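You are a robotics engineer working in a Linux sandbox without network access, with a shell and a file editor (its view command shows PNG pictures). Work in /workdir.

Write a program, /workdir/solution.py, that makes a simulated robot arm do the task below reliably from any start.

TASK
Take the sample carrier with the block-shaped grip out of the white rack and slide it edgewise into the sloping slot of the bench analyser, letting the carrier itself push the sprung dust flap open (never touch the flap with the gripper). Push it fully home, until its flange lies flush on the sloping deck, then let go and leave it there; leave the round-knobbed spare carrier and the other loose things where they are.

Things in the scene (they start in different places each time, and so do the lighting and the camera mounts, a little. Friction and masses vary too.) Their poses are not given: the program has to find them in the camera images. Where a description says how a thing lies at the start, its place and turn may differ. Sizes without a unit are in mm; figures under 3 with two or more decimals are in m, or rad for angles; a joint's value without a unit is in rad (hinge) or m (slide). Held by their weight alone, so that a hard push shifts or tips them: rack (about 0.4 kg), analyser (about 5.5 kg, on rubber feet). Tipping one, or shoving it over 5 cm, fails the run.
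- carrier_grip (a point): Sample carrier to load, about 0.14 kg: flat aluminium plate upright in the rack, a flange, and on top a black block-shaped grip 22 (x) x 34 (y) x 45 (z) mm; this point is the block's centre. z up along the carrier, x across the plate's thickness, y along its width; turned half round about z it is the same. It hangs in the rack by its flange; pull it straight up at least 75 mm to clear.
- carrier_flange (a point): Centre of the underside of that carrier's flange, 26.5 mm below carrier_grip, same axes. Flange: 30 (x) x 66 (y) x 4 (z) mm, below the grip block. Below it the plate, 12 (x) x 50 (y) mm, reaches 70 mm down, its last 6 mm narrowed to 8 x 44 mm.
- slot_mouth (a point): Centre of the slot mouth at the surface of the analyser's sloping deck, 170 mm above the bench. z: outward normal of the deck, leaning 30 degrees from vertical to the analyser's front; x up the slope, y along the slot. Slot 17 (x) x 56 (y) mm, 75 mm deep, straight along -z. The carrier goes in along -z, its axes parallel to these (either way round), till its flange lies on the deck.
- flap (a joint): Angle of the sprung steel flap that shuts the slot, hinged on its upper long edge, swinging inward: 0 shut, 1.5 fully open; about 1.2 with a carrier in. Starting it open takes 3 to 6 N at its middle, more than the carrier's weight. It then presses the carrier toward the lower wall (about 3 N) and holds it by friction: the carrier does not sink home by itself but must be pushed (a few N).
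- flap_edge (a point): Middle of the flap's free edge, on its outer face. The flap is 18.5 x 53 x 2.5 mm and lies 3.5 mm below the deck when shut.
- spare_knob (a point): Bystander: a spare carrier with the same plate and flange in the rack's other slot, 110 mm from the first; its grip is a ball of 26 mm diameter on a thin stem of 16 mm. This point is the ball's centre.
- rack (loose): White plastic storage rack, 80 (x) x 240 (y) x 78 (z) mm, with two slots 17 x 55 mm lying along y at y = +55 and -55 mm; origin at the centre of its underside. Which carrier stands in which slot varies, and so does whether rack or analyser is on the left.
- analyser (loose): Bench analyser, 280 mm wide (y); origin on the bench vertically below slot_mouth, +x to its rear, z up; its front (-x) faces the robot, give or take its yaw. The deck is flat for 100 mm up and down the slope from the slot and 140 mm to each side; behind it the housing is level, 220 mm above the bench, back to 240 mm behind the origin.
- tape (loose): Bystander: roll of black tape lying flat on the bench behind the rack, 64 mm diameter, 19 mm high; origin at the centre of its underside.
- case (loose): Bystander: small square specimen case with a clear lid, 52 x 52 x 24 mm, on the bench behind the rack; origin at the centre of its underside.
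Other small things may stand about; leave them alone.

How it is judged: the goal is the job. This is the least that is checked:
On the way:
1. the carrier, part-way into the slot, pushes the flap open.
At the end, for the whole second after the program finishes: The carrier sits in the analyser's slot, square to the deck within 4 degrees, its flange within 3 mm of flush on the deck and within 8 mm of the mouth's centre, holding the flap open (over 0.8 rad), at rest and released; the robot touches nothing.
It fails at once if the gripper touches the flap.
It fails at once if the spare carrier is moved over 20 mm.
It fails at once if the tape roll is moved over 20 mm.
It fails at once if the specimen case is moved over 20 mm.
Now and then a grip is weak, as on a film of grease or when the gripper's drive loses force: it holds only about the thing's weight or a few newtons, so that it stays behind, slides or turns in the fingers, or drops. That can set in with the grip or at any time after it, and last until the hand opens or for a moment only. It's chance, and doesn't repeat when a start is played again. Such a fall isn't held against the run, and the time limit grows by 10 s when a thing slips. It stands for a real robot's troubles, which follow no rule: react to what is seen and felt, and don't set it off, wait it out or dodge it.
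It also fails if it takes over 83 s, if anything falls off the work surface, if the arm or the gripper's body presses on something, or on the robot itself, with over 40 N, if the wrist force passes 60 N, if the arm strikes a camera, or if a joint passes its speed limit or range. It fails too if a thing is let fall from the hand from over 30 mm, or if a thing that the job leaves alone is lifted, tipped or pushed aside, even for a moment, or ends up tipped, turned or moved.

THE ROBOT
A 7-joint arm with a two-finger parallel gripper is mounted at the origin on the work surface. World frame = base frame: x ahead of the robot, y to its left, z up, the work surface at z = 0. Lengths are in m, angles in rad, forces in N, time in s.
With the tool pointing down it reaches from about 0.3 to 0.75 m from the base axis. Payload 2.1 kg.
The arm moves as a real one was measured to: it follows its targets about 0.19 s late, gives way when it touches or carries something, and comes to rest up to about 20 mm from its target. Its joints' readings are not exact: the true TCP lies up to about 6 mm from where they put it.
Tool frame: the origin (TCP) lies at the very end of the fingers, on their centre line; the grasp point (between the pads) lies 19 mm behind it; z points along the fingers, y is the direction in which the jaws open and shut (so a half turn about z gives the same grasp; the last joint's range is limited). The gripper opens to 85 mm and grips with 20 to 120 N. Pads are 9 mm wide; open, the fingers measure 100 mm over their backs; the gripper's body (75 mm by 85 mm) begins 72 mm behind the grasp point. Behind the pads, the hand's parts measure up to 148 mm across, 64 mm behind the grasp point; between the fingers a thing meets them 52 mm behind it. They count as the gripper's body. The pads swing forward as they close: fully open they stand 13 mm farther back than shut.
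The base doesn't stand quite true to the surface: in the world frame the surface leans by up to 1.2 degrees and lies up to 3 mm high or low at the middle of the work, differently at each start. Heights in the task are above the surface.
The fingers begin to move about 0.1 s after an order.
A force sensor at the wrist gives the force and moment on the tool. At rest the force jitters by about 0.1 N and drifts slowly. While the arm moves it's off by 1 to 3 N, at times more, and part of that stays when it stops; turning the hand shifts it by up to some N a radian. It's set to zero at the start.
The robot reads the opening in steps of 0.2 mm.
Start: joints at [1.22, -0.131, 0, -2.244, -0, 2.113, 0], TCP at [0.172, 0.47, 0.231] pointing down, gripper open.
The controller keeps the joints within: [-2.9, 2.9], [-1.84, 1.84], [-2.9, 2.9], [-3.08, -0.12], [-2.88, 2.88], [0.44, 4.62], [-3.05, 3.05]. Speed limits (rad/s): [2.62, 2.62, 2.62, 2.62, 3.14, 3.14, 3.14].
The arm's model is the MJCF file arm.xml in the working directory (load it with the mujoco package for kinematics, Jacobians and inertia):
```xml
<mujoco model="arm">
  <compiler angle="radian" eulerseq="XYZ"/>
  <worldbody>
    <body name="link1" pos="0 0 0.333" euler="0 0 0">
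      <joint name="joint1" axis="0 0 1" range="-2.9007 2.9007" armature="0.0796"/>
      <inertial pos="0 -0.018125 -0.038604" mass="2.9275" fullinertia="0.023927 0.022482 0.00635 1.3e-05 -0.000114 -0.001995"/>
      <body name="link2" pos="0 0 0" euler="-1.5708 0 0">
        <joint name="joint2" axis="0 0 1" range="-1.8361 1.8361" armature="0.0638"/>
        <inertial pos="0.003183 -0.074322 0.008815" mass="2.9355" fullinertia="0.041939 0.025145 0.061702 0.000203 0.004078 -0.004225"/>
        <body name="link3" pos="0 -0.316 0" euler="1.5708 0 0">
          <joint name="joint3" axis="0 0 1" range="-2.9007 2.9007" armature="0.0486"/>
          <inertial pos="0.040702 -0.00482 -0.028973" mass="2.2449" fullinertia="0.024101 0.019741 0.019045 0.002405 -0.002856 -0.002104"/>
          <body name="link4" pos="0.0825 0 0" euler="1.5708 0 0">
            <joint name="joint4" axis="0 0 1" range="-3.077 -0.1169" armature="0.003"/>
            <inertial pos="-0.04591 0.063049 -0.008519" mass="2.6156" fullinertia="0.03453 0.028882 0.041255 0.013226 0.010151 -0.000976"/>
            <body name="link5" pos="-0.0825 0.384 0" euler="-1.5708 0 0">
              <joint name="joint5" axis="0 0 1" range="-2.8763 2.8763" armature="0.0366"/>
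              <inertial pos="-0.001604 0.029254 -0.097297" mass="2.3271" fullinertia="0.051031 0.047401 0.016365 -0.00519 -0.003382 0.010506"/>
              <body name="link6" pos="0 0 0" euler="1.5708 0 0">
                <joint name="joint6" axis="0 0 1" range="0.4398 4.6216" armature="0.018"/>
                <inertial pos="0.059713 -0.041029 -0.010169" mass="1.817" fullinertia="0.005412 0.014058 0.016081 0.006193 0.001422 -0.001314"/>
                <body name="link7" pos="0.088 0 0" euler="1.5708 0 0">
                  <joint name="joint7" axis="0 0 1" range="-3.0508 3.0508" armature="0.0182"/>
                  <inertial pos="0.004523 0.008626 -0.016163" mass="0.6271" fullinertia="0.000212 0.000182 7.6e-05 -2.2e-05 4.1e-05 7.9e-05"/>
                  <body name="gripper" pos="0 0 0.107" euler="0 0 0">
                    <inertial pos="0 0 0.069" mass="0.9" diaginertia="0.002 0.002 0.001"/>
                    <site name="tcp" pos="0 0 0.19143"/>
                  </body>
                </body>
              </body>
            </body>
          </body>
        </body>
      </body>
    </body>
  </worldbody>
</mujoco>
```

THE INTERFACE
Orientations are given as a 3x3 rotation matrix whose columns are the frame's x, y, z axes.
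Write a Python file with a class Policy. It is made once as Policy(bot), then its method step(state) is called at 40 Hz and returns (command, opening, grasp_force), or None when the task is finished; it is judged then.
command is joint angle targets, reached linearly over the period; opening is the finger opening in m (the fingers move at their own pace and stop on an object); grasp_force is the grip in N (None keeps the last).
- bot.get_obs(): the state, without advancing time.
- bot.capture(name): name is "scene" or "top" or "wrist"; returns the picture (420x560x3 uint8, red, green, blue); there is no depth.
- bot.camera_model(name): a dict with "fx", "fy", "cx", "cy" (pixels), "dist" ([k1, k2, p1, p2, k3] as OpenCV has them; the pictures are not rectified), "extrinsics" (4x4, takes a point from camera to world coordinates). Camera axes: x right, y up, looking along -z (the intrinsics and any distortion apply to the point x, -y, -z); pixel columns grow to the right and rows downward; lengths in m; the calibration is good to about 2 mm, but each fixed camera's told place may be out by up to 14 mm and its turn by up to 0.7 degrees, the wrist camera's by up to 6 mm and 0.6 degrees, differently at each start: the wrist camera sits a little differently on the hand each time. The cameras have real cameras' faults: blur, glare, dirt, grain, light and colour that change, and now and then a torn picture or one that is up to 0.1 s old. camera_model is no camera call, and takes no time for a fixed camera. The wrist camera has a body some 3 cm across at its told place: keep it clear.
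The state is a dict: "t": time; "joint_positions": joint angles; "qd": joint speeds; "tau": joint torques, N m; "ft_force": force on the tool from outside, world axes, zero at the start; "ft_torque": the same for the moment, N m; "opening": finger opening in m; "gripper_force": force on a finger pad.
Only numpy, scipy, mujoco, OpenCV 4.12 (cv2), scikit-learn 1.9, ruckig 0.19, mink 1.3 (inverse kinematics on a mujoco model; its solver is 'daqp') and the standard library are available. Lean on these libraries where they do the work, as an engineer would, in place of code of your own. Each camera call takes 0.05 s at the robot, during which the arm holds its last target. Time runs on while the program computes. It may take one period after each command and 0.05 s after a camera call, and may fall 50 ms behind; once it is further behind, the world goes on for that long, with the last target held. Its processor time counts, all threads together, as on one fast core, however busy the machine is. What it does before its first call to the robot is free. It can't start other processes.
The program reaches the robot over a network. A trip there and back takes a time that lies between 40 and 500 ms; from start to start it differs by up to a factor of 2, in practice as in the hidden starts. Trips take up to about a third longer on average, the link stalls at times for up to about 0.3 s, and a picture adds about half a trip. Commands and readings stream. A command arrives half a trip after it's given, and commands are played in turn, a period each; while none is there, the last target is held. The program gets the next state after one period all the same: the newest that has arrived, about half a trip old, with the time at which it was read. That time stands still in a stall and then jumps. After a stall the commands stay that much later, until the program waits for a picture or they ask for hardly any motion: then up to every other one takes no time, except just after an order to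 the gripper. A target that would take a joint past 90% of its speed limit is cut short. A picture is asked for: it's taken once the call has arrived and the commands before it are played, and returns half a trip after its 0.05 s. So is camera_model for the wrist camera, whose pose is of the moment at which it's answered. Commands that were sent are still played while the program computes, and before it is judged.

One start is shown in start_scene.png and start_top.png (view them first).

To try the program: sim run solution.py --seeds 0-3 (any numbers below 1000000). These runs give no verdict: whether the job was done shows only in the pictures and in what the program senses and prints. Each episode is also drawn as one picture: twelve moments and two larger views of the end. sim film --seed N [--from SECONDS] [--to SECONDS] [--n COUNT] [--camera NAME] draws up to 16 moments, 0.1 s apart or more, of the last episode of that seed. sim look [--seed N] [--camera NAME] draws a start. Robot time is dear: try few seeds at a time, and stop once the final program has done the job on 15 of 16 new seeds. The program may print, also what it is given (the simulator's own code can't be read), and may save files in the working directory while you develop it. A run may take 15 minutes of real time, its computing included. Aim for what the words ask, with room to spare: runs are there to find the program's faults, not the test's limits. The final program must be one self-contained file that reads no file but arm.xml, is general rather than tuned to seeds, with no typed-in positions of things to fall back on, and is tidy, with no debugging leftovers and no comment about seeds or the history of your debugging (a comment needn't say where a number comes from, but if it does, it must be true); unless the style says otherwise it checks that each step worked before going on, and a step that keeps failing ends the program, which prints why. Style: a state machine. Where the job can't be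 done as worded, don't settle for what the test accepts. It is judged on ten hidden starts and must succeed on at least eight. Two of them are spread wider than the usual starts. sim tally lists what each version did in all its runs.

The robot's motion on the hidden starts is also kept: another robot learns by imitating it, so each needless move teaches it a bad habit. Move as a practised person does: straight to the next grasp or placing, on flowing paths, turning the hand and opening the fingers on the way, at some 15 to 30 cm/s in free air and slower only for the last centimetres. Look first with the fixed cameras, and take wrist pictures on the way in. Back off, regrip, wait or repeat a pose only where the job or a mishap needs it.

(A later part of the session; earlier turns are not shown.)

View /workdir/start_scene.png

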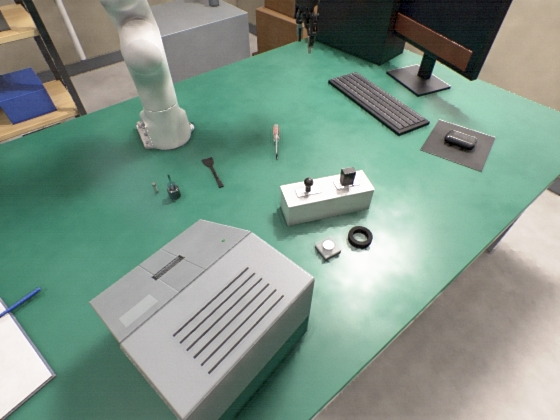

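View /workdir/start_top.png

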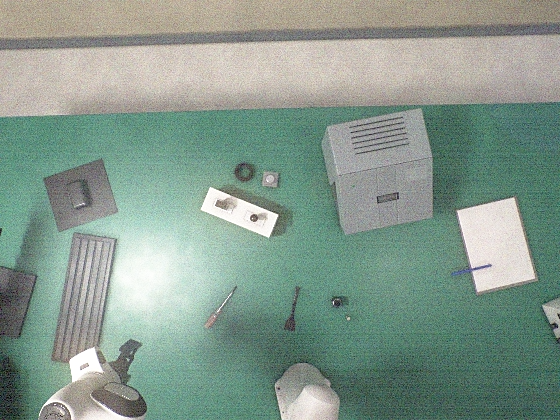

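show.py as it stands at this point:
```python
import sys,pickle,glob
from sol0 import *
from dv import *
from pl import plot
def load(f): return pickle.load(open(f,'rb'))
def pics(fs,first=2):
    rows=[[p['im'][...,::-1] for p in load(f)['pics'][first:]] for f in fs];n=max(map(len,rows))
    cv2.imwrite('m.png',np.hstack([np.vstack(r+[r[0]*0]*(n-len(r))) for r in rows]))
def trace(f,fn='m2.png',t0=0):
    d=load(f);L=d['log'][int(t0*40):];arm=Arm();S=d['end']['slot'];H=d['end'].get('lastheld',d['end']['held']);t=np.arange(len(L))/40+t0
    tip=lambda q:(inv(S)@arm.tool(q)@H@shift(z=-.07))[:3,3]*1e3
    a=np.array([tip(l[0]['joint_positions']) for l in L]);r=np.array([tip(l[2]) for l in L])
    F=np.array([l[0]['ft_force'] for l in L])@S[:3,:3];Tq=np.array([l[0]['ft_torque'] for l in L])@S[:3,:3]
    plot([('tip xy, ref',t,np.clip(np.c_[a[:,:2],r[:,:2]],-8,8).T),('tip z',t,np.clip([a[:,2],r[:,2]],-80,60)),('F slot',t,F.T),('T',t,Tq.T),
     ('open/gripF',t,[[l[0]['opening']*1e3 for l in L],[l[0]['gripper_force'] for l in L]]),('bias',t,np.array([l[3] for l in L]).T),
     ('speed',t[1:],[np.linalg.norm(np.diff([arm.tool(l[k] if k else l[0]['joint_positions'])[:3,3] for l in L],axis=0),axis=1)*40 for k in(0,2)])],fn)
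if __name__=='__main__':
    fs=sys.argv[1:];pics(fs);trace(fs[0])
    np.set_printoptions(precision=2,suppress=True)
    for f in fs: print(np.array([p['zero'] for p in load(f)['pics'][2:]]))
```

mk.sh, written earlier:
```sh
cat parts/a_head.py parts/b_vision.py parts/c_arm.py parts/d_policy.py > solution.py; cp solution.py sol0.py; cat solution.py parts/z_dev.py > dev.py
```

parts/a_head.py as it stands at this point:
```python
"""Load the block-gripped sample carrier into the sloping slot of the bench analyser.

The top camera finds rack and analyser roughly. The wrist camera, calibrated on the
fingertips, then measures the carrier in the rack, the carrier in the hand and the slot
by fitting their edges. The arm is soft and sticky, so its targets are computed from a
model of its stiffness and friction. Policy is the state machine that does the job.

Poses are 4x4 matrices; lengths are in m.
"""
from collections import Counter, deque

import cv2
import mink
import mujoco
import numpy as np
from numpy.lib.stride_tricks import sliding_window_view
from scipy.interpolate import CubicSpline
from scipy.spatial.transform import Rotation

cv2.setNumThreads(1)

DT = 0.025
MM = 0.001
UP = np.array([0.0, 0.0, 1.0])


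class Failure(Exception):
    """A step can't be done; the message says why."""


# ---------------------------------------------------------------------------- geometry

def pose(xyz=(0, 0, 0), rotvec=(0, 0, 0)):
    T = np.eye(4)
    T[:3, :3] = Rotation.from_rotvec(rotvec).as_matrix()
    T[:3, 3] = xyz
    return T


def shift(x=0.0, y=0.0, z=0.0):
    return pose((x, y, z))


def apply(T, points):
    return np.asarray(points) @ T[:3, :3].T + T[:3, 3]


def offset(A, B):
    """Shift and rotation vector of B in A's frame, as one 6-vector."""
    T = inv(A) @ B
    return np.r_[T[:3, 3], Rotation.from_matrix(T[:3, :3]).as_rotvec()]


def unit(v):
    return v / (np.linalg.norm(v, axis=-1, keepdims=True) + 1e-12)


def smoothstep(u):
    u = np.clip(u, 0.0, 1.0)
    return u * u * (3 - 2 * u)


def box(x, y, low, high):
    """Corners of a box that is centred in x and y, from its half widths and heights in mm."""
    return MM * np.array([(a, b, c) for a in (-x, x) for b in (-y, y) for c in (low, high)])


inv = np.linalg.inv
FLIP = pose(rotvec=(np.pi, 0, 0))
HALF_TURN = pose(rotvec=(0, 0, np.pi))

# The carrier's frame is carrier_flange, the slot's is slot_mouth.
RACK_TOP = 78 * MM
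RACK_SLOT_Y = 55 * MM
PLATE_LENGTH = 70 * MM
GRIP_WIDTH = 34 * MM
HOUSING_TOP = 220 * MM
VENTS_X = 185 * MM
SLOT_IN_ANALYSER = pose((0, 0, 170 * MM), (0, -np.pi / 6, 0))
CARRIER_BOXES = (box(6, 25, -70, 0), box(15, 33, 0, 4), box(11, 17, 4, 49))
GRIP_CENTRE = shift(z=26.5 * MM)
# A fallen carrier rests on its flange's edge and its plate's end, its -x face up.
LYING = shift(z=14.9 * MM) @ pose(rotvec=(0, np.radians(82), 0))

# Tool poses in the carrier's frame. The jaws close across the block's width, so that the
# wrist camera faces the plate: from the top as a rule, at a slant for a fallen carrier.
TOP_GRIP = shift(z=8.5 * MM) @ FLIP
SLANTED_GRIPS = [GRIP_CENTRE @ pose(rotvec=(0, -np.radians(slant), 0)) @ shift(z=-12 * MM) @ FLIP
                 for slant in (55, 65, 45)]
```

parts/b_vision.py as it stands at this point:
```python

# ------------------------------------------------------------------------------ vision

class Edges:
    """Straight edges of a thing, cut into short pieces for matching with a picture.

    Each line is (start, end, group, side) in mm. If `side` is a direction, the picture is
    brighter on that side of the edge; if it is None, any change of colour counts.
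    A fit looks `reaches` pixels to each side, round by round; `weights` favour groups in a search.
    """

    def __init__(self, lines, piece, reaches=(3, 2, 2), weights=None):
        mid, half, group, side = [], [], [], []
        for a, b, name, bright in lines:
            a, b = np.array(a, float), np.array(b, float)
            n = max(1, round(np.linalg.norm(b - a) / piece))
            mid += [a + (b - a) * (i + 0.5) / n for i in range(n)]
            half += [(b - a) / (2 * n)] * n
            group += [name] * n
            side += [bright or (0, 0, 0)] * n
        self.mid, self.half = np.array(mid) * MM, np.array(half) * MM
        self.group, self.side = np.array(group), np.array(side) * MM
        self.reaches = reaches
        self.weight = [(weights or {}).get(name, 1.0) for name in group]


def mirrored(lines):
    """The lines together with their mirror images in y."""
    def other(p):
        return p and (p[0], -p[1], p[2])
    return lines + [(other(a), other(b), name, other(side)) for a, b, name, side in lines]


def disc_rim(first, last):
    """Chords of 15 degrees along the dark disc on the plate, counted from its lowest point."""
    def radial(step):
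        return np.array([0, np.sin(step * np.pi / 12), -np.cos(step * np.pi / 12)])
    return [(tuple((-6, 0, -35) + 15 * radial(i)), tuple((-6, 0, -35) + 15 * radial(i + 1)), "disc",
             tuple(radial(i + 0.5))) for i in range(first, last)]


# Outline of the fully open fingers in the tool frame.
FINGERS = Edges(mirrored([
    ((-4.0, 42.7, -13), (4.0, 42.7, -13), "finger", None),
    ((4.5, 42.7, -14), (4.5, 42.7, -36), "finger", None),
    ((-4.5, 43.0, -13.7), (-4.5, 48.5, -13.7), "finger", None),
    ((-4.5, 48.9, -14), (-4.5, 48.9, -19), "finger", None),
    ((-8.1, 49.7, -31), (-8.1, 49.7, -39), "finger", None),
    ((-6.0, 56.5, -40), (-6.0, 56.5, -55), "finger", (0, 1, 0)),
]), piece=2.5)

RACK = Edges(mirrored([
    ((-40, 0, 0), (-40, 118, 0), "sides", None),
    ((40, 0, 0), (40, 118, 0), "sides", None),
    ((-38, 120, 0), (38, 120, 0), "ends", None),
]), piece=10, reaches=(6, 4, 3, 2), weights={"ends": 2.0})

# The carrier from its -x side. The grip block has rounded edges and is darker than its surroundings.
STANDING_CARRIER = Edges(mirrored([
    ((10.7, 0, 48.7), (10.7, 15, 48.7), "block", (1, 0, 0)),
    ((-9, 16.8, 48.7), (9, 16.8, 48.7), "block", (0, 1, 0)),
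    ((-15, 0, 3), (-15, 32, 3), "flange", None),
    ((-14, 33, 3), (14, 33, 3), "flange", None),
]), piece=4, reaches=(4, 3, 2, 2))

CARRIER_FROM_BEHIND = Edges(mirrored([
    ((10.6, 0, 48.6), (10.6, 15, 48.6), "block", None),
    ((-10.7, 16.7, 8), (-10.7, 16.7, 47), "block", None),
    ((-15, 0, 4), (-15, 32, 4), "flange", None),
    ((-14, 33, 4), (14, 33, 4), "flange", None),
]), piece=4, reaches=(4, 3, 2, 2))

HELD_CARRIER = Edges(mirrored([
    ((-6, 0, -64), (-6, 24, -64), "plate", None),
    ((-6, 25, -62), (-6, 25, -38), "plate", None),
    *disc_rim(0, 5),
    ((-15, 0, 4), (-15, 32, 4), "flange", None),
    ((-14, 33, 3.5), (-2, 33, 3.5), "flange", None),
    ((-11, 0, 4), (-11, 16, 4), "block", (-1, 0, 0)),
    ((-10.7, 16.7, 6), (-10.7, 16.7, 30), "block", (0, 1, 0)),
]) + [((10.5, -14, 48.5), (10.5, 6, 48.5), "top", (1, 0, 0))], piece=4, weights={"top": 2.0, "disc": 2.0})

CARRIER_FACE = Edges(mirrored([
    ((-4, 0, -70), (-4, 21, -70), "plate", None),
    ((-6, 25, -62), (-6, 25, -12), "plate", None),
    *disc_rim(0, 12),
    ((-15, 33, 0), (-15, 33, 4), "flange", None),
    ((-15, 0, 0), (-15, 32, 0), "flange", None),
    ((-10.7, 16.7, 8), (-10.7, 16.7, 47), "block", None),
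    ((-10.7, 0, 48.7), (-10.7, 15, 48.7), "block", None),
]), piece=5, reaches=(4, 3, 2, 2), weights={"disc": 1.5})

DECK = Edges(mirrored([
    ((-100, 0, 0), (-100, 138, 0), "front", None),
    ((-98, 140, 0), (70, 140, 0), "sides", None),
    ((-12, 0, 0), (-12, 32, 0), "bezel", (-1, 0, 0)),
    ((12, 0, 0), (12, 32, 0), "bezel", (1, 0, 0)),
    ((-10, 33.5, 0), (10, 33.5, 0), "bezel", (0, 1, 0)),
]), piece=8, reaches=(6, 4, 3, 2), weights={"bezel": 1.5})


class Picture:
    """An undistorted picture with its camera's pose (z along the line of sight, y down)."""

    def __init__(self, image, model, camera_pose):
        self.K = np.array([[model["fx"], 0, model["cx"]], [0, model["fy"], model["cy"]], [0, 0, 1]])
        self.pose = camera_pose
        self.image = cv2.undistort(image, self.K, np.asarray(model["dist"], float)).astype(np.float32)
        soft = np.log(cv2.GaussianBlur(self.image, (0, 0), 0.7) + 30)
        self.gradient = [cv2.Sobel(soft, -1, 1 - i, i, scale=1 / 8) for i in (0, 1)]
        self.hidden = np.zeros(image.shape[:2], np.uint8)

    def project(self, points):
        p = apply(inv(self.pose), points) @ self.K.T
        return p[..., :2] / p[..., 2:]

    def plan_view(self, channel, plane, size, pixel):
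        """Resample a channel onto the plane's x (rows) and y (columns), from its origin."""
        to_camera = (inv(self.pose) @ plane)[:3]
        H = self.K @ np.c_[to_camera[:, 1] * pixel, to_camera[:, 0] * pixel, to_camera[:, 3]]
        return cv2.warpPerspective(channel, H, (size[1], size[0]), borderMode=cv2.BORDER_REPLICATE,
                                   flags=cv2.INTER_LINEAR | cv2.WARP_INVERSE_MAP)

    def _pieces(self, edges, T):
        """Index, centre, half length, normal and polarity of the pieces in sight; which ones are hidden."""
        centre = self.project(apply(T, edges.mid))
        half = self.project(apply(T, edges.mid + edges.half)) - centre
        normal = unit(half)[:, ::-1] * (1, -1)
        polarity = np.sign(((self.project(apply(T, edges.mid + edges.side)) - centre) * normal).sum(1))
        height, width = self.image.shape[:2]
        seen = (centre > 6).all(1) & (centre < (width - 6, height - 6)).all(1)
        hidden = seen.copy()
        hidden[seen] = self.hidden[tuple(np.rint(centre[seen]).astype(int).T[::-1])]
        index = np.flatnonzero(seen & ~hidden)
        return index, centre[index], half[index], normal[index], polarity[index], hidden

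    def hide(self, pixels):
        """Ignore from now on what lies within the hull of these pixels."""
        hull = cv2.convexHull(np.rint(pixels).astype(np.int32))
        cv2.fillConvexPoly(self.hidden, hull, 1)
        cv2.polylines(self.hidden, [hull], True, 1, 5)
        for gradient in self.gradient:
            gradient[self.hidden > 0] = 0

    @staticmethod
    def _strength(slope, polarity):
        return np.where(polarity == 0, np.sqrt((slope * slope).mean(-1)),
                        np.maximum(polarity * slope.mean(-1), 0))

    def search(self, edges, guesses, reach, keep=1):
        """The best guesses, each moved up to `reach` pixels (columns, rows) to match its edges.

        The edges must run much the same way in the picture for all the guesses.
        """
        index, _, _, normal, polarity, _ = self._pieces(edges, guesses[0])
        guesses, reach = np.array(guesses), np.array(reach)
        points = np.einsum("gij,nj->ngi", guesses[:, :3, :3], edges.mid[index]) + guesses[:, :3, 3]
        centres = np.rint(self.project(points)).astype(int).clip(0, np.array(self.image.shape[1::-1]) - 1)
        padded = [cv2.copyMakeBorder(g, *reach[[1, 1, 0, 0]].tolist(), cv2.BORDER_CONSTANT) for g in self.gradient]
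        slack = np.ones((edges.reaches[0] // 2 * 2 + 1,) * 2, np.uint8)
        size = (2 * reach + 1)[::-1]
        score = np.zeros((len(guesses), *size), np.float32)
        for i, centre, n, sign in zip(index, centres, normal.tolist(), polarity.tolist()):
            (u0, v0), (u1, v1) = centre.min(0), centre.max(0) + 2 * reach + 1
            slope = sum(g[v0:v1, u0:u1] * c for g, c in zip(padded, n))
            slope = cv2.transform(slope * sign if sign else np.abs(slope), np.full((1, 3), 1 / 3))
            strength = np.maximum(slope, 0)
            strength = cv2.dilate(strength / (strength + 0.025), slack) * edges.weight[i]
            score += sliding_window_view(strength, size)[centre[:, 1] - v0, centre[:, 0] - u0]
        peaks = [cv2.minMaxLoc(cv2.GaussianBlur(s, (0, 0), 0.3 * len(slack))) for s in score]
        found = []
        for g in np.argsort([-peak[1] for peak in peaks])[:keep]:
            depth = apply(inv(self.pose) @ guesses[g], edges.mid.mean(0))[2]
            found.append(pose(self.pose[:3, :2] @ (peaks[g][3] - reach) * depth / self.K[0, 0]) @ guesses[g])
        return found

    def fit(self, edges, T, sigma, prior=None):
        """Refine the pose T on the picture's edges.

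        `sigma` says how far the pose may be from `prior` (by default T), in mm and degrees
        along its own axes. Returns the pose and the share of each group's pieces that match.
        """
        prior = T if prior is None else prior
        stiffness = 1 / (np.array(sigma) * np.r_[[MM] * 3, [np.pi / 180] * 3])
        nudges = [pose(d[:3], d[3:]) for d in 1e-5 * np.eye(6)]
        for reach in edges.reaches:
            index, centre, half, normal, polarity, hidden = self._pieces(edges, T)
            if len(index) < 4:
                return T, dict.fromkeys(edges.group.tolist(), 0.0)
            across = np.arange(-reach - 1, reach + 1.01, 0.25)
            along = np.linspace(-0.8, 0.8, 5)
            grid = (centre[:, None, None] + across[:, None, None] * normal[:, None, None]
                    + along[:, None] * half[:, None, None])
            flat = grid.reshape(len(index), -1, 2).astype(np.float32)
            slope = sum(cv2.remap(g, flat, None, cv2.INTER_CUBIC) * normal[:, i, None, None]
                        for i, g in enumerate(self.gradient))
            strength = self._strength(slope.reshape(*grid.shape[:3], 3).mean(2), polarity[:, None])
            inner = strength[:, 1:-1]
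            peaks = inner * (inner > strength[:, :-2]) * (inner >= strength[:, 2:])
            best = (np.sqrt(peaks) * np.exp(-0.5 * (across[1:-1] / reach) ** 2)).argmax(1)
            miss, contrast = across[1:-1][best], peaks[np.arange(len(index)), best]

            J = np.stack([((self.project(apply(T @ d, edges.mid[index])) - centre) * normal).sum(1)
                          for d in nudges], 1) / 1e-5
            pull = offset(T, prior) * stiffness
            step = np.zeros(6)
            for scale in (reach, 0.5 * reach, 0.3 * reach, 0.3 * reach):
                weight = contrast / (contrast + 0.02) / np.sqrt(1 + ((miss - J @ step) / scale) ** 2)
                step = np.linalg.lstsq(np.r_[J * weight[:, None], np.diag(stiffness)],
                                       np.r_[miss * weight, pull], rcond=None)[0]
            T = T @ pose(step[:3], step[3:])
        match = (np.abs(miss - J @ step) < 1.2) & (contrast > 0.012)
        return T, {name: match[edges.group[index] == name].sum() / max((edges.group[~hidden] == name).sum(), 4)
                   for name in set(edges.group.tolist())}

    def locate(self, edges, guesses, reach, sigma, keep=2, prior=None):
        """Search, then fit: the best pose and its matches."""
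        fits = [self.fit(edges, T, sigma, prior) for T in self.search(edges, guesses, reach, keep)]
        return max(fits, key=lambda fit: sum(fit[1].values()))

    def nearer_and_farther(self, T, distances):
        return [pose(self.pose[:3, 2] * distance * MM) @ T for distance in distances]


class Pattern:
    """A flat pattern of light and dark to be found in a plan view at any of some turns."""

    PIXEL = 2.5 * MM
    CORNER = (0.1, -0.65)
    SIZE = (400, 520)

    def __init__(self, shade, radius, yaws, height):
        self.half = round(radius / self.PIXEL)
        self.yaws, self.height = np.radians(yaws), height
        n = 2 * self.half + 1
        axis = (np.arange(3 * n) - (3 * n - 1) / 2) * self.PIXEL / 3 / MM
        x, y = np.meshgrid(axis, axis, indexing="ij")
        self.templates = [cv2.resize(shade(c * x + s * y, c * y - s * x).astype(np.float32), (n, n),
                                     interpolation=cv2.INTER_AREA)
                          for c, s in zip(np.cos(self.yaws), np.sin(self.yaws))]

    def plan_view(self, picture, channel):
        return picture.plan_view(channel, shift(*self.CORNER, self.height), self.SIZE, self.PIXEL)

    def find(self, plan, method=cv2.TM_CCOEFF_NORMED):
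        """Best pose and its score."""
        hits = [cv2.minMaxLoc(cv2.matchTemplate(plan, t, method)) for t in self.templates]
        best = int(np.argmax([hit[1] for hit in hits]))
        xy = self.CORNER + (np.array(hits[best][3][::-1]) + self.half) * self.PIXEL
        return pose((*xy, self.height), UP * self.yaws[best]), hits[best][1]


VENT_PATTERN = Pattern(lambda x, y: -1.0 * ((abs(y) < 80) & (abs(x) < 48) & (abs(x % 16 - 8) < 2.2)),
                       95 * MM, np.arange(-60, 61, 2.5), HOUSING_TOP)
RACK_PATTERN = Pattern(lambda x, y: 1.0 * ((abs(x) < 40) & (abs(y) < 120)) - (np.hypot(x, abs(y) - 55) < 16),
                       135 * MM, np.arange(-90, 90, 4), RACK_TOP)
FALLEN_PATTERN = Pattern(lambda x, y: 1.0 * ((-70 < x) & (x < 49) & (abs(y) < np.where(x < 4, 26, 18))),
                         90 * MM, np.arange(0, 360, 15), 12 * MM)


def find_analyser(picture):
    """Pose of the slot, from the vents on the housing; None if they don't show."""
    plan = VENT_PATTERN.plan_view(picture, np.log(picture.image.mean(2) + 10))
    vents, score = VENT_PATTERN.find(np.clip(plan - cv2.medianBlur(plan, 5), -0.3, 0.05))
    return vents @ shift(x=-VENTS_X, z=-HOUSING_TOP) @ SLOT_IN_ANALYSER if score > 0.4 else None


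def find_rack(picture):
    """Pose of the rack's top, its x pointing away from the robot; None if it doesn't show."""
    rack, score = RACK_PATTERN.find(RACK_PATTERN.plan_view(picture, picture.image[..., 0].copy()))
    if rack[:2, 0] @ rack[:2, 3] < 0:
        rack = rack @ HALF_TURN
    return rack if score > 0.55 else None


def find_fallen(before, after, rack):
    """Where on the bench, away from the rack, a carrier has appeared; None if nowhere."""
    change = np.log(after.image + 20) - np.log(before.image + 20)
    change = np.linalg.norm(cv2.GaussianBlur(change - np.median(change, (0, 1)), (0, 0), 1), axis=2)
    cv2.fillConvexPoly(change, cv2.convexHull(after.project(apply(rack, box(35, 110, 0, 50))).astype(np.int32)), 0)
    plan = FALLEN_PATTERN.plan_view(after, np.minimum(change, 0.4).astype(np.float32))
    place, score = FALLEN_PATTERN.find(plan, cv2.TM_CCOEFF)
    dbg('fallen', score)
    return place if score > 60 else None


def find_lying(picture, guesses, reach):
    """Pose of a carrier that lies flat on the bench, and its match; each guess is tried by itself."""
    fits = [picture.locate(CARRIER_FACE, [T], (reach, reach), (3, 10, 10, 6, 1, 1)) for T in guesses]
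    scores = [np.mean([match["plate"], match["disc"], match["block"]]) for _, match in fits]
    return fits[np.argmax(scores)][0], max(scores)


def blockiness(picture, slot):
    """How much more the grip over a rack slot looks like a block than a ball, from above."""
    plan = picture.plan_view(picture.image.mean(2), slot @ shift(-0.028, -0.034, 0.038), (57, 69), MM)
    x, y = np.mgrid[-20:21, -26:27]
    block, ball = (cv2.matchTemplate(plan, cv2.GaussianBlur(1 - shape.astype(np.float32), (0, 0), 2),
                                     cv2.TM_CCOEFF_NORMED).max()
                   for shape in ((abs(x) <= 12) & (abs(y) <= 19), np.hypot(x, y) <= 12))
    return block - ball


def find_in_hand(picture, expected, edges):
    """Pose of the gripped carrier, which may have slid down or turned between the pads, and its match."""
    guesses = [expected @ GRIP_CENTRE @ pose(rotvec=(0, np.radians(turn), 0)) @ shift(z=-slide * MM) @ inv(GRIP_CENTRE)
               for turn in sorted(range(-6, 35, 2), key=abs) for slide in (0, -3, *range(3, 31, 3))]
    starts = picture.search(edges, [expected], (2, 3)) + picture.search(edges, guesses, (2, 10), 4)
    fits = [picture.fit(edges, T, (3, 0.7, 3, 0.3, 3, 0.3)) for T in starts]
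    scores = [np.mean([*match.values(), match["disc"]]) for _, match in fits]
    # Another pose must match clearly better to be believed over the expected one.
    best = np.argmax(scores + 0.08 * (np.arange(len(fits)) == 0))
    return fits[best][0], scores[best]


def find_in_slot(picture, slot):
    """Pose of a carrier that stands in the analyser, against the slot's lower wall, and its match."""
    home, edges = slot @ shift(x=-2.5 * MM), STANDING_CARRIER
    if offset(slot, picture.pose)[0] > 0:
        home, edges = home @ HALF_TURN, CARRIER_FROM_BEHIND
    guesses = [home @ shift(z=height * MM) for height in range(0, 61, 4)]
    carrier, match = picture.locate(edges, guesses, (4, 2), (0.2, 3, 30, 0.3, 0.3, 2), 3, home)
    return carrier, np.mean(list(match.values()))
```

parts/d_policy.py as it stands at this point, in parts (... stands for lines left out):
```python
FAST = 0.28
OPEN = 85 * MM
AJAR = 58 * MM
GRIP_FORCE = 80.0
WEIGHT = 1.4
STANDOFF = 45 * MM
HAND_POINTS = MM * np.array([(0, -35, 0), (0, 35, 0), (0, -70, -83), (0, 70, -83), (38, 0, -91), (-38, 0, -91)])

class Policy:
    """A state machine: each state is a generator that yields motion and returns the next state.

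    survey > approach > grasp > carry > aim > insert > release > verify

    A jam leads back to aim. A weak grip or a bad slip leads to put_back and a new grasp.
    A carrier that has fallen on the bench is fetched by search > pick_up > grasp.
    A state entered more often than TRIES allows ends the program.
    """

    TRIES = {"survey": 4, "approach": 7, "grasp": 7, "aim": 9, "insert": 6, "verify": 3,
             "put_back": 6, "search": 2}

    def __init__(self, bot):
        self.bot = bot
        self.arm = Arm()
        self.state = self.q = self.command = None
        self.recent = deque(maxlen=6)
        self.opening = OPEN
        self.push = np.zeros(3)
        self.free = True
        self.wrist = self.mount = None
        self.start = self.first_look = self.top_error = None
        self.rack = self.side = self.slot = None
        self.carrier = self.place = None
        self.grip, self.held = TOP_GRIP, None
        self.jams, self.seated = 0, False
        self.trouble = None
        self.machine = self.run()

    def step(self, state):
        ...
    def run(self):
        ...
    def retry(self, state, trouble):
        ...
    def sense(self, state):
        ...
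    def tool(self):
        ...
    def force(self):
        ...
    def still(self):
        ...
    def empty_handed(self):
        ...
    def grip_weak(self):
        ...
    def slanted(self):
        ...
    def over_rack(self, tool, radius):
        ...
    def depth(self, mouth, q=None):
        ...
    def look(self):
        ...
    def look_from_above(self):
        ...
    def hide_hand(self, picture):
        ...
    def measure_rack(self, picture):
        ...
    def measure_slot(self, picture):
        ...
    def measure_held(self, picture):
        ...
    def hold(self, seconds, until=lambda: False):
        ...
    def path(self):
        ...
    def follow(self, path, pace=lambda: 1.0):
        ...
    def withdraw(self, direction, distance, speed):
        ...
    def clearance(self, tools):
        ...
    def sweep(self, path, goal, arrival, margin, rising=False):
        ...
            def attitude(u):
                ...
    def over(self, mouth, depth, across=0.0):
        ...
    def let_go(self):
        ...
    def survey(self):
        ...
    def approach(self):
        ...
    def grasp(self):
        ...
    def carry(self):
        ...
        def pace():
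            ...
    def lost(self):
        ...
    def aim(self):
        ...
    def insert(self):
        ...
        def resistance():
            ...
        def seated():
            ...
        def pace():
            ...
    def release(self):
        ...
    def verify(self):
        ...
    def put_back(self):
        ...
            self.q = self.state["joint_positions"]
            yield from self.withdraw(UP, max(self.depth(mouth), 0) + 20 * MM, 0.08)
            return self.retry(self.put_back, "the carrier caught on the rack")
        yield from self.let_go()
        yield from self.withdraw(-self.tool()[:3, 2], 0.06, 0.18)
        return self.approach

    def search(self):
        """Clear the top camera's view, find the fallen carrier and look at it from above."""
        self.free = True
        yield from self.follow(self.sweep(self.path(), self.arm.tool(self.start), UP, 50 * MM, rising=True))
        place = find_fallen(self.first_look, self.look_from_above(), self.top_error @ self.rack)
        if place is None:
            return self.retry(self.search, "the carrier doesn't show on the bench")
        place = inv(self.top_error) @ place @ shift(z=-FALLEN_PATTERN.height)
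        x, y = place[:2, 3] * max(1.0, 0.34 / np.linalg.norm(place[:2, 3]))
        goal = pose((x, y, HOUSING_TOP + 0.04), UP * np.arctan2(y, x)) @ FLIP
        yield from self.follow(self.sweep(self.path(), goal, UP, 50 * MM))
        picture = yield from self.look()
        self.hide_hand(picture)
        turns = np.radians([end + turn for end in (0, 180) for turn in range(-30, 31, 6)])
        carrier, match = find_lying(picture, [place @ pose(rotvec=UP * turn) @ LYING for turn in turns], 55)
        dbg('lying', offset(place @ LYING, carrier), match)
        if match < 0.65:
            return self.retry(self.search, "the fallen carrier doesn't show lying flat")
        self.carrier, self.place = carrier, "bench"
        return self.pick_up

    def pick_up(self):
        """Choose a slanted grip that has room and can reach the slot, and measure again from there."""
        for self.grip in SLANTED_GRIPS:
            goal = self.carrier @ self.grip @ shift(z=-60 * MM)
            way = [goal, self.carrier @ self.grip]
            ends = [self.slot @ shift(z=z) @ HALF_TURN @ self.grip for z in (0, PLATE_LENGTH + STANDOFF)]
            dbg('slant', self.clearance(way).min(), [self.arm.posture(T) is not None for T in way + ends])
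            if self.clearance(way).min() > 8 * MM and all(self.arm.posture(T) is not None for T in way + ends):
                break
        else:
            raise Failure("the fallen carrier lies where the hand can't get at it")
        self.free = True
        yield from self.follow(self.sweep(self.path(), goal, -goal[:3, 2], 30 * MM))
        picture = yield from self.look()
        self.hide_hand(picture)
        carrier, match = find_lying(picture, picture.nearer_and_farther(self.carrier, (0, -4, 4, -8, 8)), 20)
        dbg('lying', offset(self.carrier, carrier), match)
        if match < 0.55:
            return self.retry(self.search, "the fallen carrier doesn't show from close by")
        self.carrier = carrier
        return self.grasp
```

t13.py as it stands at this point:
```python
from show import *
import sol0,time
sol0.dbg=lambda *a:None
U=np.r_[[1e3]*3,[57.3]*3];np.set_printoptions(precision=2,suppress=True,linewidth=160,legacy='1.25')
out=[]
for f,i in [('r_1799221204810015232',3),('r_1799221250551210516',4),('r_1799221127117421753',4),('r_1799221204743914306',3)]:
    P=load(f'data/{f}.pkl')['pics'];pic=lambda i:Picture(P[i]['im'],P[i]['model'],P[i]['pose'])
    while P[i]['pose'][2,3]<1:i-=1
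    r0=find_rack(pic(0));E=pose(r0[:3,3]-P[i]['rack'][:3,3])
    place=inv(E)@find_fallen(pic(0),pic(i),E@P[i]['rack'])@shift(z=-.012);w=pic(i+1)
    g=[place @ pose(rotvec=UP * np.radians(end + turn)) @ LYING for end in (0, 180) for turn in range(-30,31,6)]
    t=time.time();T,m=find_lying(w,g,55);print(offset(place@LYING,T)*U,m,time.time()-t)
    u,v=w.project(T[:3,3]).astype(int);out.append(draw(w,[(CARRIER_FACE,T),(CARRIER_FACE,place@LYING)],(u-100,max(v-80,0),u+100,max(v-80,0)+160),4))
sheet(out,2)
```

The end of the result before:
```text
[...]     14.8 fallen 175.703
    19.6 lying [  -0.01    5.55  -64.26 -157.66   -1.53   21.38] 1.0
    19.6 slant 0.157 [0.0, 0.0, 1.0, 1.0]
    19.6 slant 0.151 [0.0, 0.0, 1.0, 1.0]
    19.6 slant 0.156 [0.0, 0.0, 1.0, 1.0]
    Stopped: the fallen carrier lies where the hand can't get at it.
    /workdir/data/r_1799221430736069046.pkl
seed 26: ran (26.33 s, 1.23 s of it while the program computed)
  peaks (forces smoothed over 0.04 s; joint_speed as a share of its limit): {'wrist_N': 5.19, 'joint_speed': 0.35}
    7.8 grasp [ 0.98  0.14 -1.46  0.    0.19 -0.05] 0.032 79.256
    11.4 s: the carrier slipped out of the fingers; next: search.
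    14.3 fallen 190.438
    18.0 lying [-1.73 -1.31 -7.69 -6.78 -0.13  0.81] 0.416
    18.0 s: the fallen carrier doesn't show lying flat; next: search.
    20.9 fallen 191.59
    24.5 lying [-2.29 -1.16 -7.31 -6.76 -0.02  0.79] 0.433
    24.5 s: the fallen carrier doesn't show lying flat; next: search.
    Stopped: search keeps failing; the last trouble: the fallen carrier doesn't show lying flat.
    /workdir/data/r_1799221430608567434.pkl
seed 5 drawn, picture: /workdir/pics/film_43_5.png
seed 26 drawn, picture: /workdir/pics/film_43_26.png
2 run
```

```bash
cd /workdir; python - <<'E'
from show import *
np.set_printoptions(precision=3,suppress=True)
out=[]
for f in ['r_1799221392511620184','r_1799221430736069046','r_1799221430608567434']:
    d=load(f'data/{f}.pkl');P=d['pics'];i=[k for k,p in enumerate(P) if p['pose'][2,3]>1][1];out+=[P[i]['im'][...,::-1],P[i+1]['im'][...,::-1]];print(d['end']['carrier'])
sheet(out,2)
E
```

View /workdir/m.png

```text
[[ 0.983  0.18  -0.025  0.429]
 [-0.18   0.984  0.001  0.285]
 [ 0.024  0.003  1.     0.076]
 [ 0.     0.     0.     1.   ]]
[[-0.117 -0.357 -0.927  0.133]
 [ 0.066 -0.934  0.351 -0.235]
 [-0.991 -0.02   0.133  0.01 ]
 [ 0.     0.     0.     1.   ]]
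[[ 0.937  0.349 -0.004  0.578]
 [-0.349  0.937  0.018 -0.313]
 [ 0.01  -0.016  1.     0.082]
 [ 0.     0.     0.     1.   ]]
```

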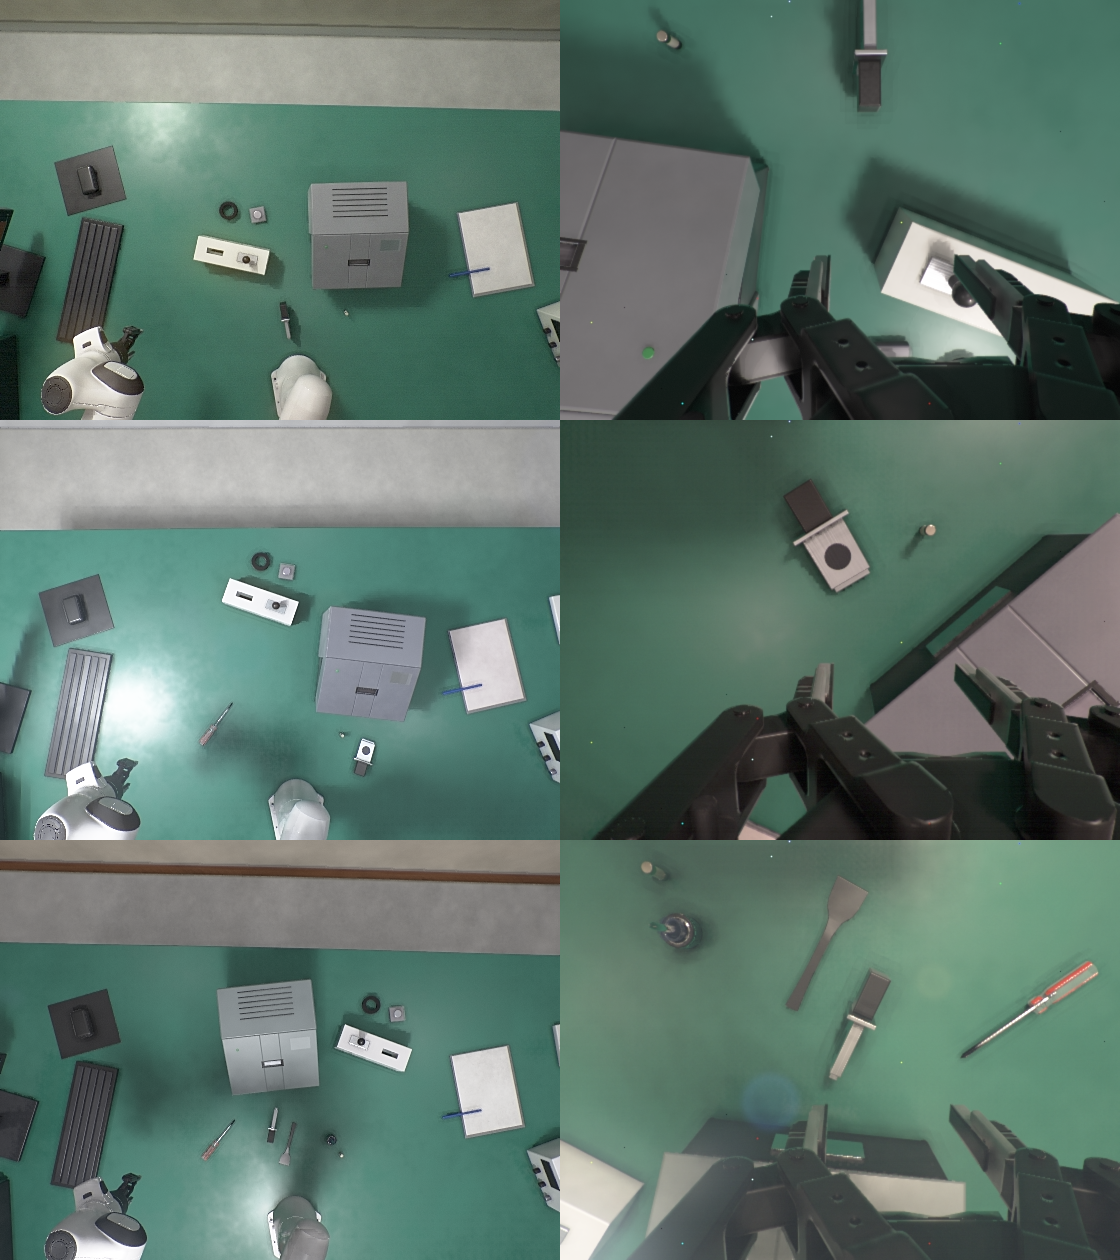

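```bash
cd /workdir; python - <<'E'
def rep(a,b):
    global s
    assert s.count(a)==1,(s.count(a),a)
    s=s.replace(a,b)
s=open('parts/a_head.py').read()
rep('''# A fallen carrier rests on its flange's edge and its plate's end, its -x face up.
LYING = shift(z=14.9 * MM) @ pose(rotvec=(0, np.radians(82), 0))
''','''# A fallen carrier rests on its flange's rim and its plate's end, with -x or with y up.
LYING = shift(z=14.9 * MM) @ pose(rotvec=(0, np.radians(82), 0))
ON_EDGE = shift(z=32.7 * MM) @ pose(rotvec=(0, np.radians(83), 0)) @ pose(rotvec=UP * np.pi / 2)
''')
open('parts/a_head.py','w').write(s)
s=open('parts/b_vision.py').read()
rep("DECK = Edges",'''CARRIER_SIDE = Edges([
    *[((x, 25, -62), (x, 25, -6), "plate", None) for x in (-6, 6)],
    ((-4, 22, -70), (4, 22, -70), "plate", None),
    *[((-15, 33, z), (15, 33, z), "flange", None) for z in (0, 4)],
    *[((x, 16.7, 10), (x, 16.7, 47), "block", (x, 0, 0)) for x in (-10.7, 10.7)],
    ((-10, 16.7, 48.7), (10, 16.7, 48.7), "block", (0, 0, 1)),
], piece=5, reaches=(4, 3, 2, 2))

DECK = Edges''')
a=s.index("def find_lying");b=s.index("def blockiness")
s=s[:a]+'''def find_on_bench(picture, guesses, reach, on_edge=False):
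    """Pose of a carrier that lies on the bench, and its match; each guess is tried by itself."""
    edges, sigma = (CARRIER_SIDE, (10, 3, 10, 1, 6, 1)) if on_edge else (CARRIER_FACE, (3, 10, 10, 6, 1, 1))
    fits = [picture.locate(edges, [T], (reach, reach), sigma) for T in guesses]
    scores = [np.mean(list(match.values())) for _, match in fits]
    return fits[np.argmax(scores)][0], max(scores)


def clutter(picture, place):
    """The share of a carrier-sized patch of the bench that is not bare."""
    patch = picture.plan_view(np.log(picture.image + 20), place @ shift(-0.076, -0.036), (64, 36), 2 * MM)
    patch = cv2.GaussianBlur(patch, (0, 0), 1.5)
    return np.mean(np.abs(patch - np.median(patch, (0, 1))).max(2) > 0.35)


'''+s[b:]
open('parts/b_vision.py','w').write(s)
s=open('parts/d_policy.py').read()
a=s.index("    def search(");b=s.index("    def pick_up(")
s=s[:a]+'''    def search(self):
        """Clear the top camera's view and find what has appeared on the bench."""
        self.free = True
        yield from self.follow(self.sweep(self.path(), self.arm.tool(self.start), UP, 50 * MM, rising=True))
        spot = find_fallen(self.first_look, self.look_from_above(), self.top_error @ self.rack)
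        if spot is None:
            return self.retry(self.search, "the carrier doesn't show on the bench")
        self.spot = inv(self.top_error) @ spot @ shift(z=-FALLEN_PATTERN.height)
        return self.inspect

    def inspect(self):
        """See from above how the fallen carrier lies."""
        self.opening, self.free = AJAR, True
        x, y = self.spot[:2, 3] * max(1.0, 0.32 / np.linalg.norm(self.spot[:2, 3]))
        goal = pose((x, y, HOUSING_TOP + 0.04), UP * np.arctan2(y, x)) @ FLIP
        yield from self.follow(self.sweep(self.path(), goal, UP, 50 * MM, rising=True))
        picture = yield from self.look()
        self.hide_hand(picture)
        spots = [self.spot @ pose(rotvec=UP * np.radians(end + turn)) for end in (0, 180) for turn in range(-30, 31, 6)]
        for rest, then in ((LYING, self.pick_up), (ON_EDGE, self.topple)):
            carrier, match = find_on_bench(picture, [spot @ rest for spot in spots], 55, rest is ON_EDGE)
            dbg('lying', offset(self.spot @ rest, carrier), match)
            if match > 0.68:
                self.carrier, self.place = carrier, "bench"
                return then
        return self.retry(self.inspect, "the fallen carrier can't be made out")

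    def topple(self):
        """Tip a carrier that stands on its edge over onto bare bench, with the closed fingers."""
        base = self.carrier @ inv(ON_EDGE)
        crowded = {way: clutter(self.first_look, self.top_error @ base @ shift(y=way * 45 * MM)) for way in (-1, 1)}
        way = min(crowded, key=crowded.get)
        block = base @ shift(x=26 * MM, z=42 * MM)
        block = (block if offset(block, self.tool())[5] == 0 or block[:3, 0] @ self.tool()[:3, 0] > 0
                 else block @ HALF_TURN) @ FLIP
        beside, through = (pose(base[:3, 1] * way * y * MM) @ block for y in (-30, 4))
        dbg('topple', crowded, self.clearance([beside, through]).min())
        if crowded[way] > 0.08 or self.clearance([beside, through]).min() < 8 * MM:
            raise Failure("the fallen carrier stands on its edge with no room to tip it over")
        self.opening = 0.0
        path = self.sweep(self.path(), beside @ shift(z=-20 * MM), UP, 30 * MM)
        yield from self.follow(path.line(beside, 0.08).line(through, 0.04))
        self.spot = base @ shift(y=way * 45 * MM)
        return self.inspect

'''+s[b:]
rep("block if offset(block, self.tool())[5] == 0 or block[:3, 0] @ self.tool()[:3, 0] > 0\n                 else","block if block[:3, 0] @ self.tool()[:3, 0] > 0 else")
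rep("find_lying(picture, picture","find_on_bench(picture, picture")
rep('self.retry(self.search, "the fallen carrier doesn\'t show from','self.retry(self.inspect, "the fallen carrier doesn\'t show from')
rep('"search": 2}','"search": 2, "inspect": 4}')
rep("self.carrier = self.place = None","self.carrier = self.place = self.spot = None")
rep("fetched by search > pick_up > grasp.","fetched by search > inspect > pick_up > grasp,\n    with topple first if it has come to rest on its edge.")
open('parts/d_policy.py','w').write(s)
E
sh mk.sh; cat > t13.py <<'E'
from show import *
import sol0,time
sol0.dbg=lambda *a:None
out=[]
for f in ['r_1799221204810015232','r_1799221250551210516','r_1799221127117421753','r_1799221204743914306','r_1799221392511620184','r_1799221430608567434']:
    P=load(f'data/{f}.pkl')['pics'];pic=lambda i:Picture(P[i]['im'],P[i]['model'],P[i]['pose'])
    i=[k for k,p in enumerate(P) if p['pose'][2,3]>1][1]
    r0=find_rack(pic(0));E=pose(r0[:3,3]-P[i]['rack'][:3,3])
    place=inv(E)@find_fallen(pic(0),pic(i),E@P[i]['rack'])@shift(z=-.012);w=pic(i+1)
    g=[place @ pose(rotvec=UP * np.radians(end + turn)) for end in (0, 180) for turn in range(-30,31,6)]
    (A,a),(B,b)=[find_on_bench(w,[x@r for x in g],55,r is ON_EDGE) for r in(LYING,ON_EDGE)]
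    print(round(a,2),round(b,2),[round(clutter(pic(0),E@B@inv(ON_EDGE)@shift(y=k*.045)),3) for k in(-1,1)])
    T=A if a>.68 else B;u,v=w.project(T[:3,3]).astype(int);out.append(draw(w,[(CARRIER_FACE if a>.68 else CARRIER_SIDE,T)],(u-100,max(v-80,0),u+100,max(v-80,0)+160),3))
sheet(out,3)
E
python t13.py
```

View /workdir/m.png

```text
0.92 0.64 [np.float64(0.0), np.float64(0.0)]
0.99 0.52 [np.float64(0.006), np.float64(0.0)]
0.92 0.56 [np.float64(0.0), np.float64(0.0)]
0.44 0.87 [np.float64(0.0), np.float64(0.0)]
0.47 0.82 [np.float64(0.0), np.float64(0.0)]
0.45 0.89 [np.float64(0.0), np.float64(0.0)]
```

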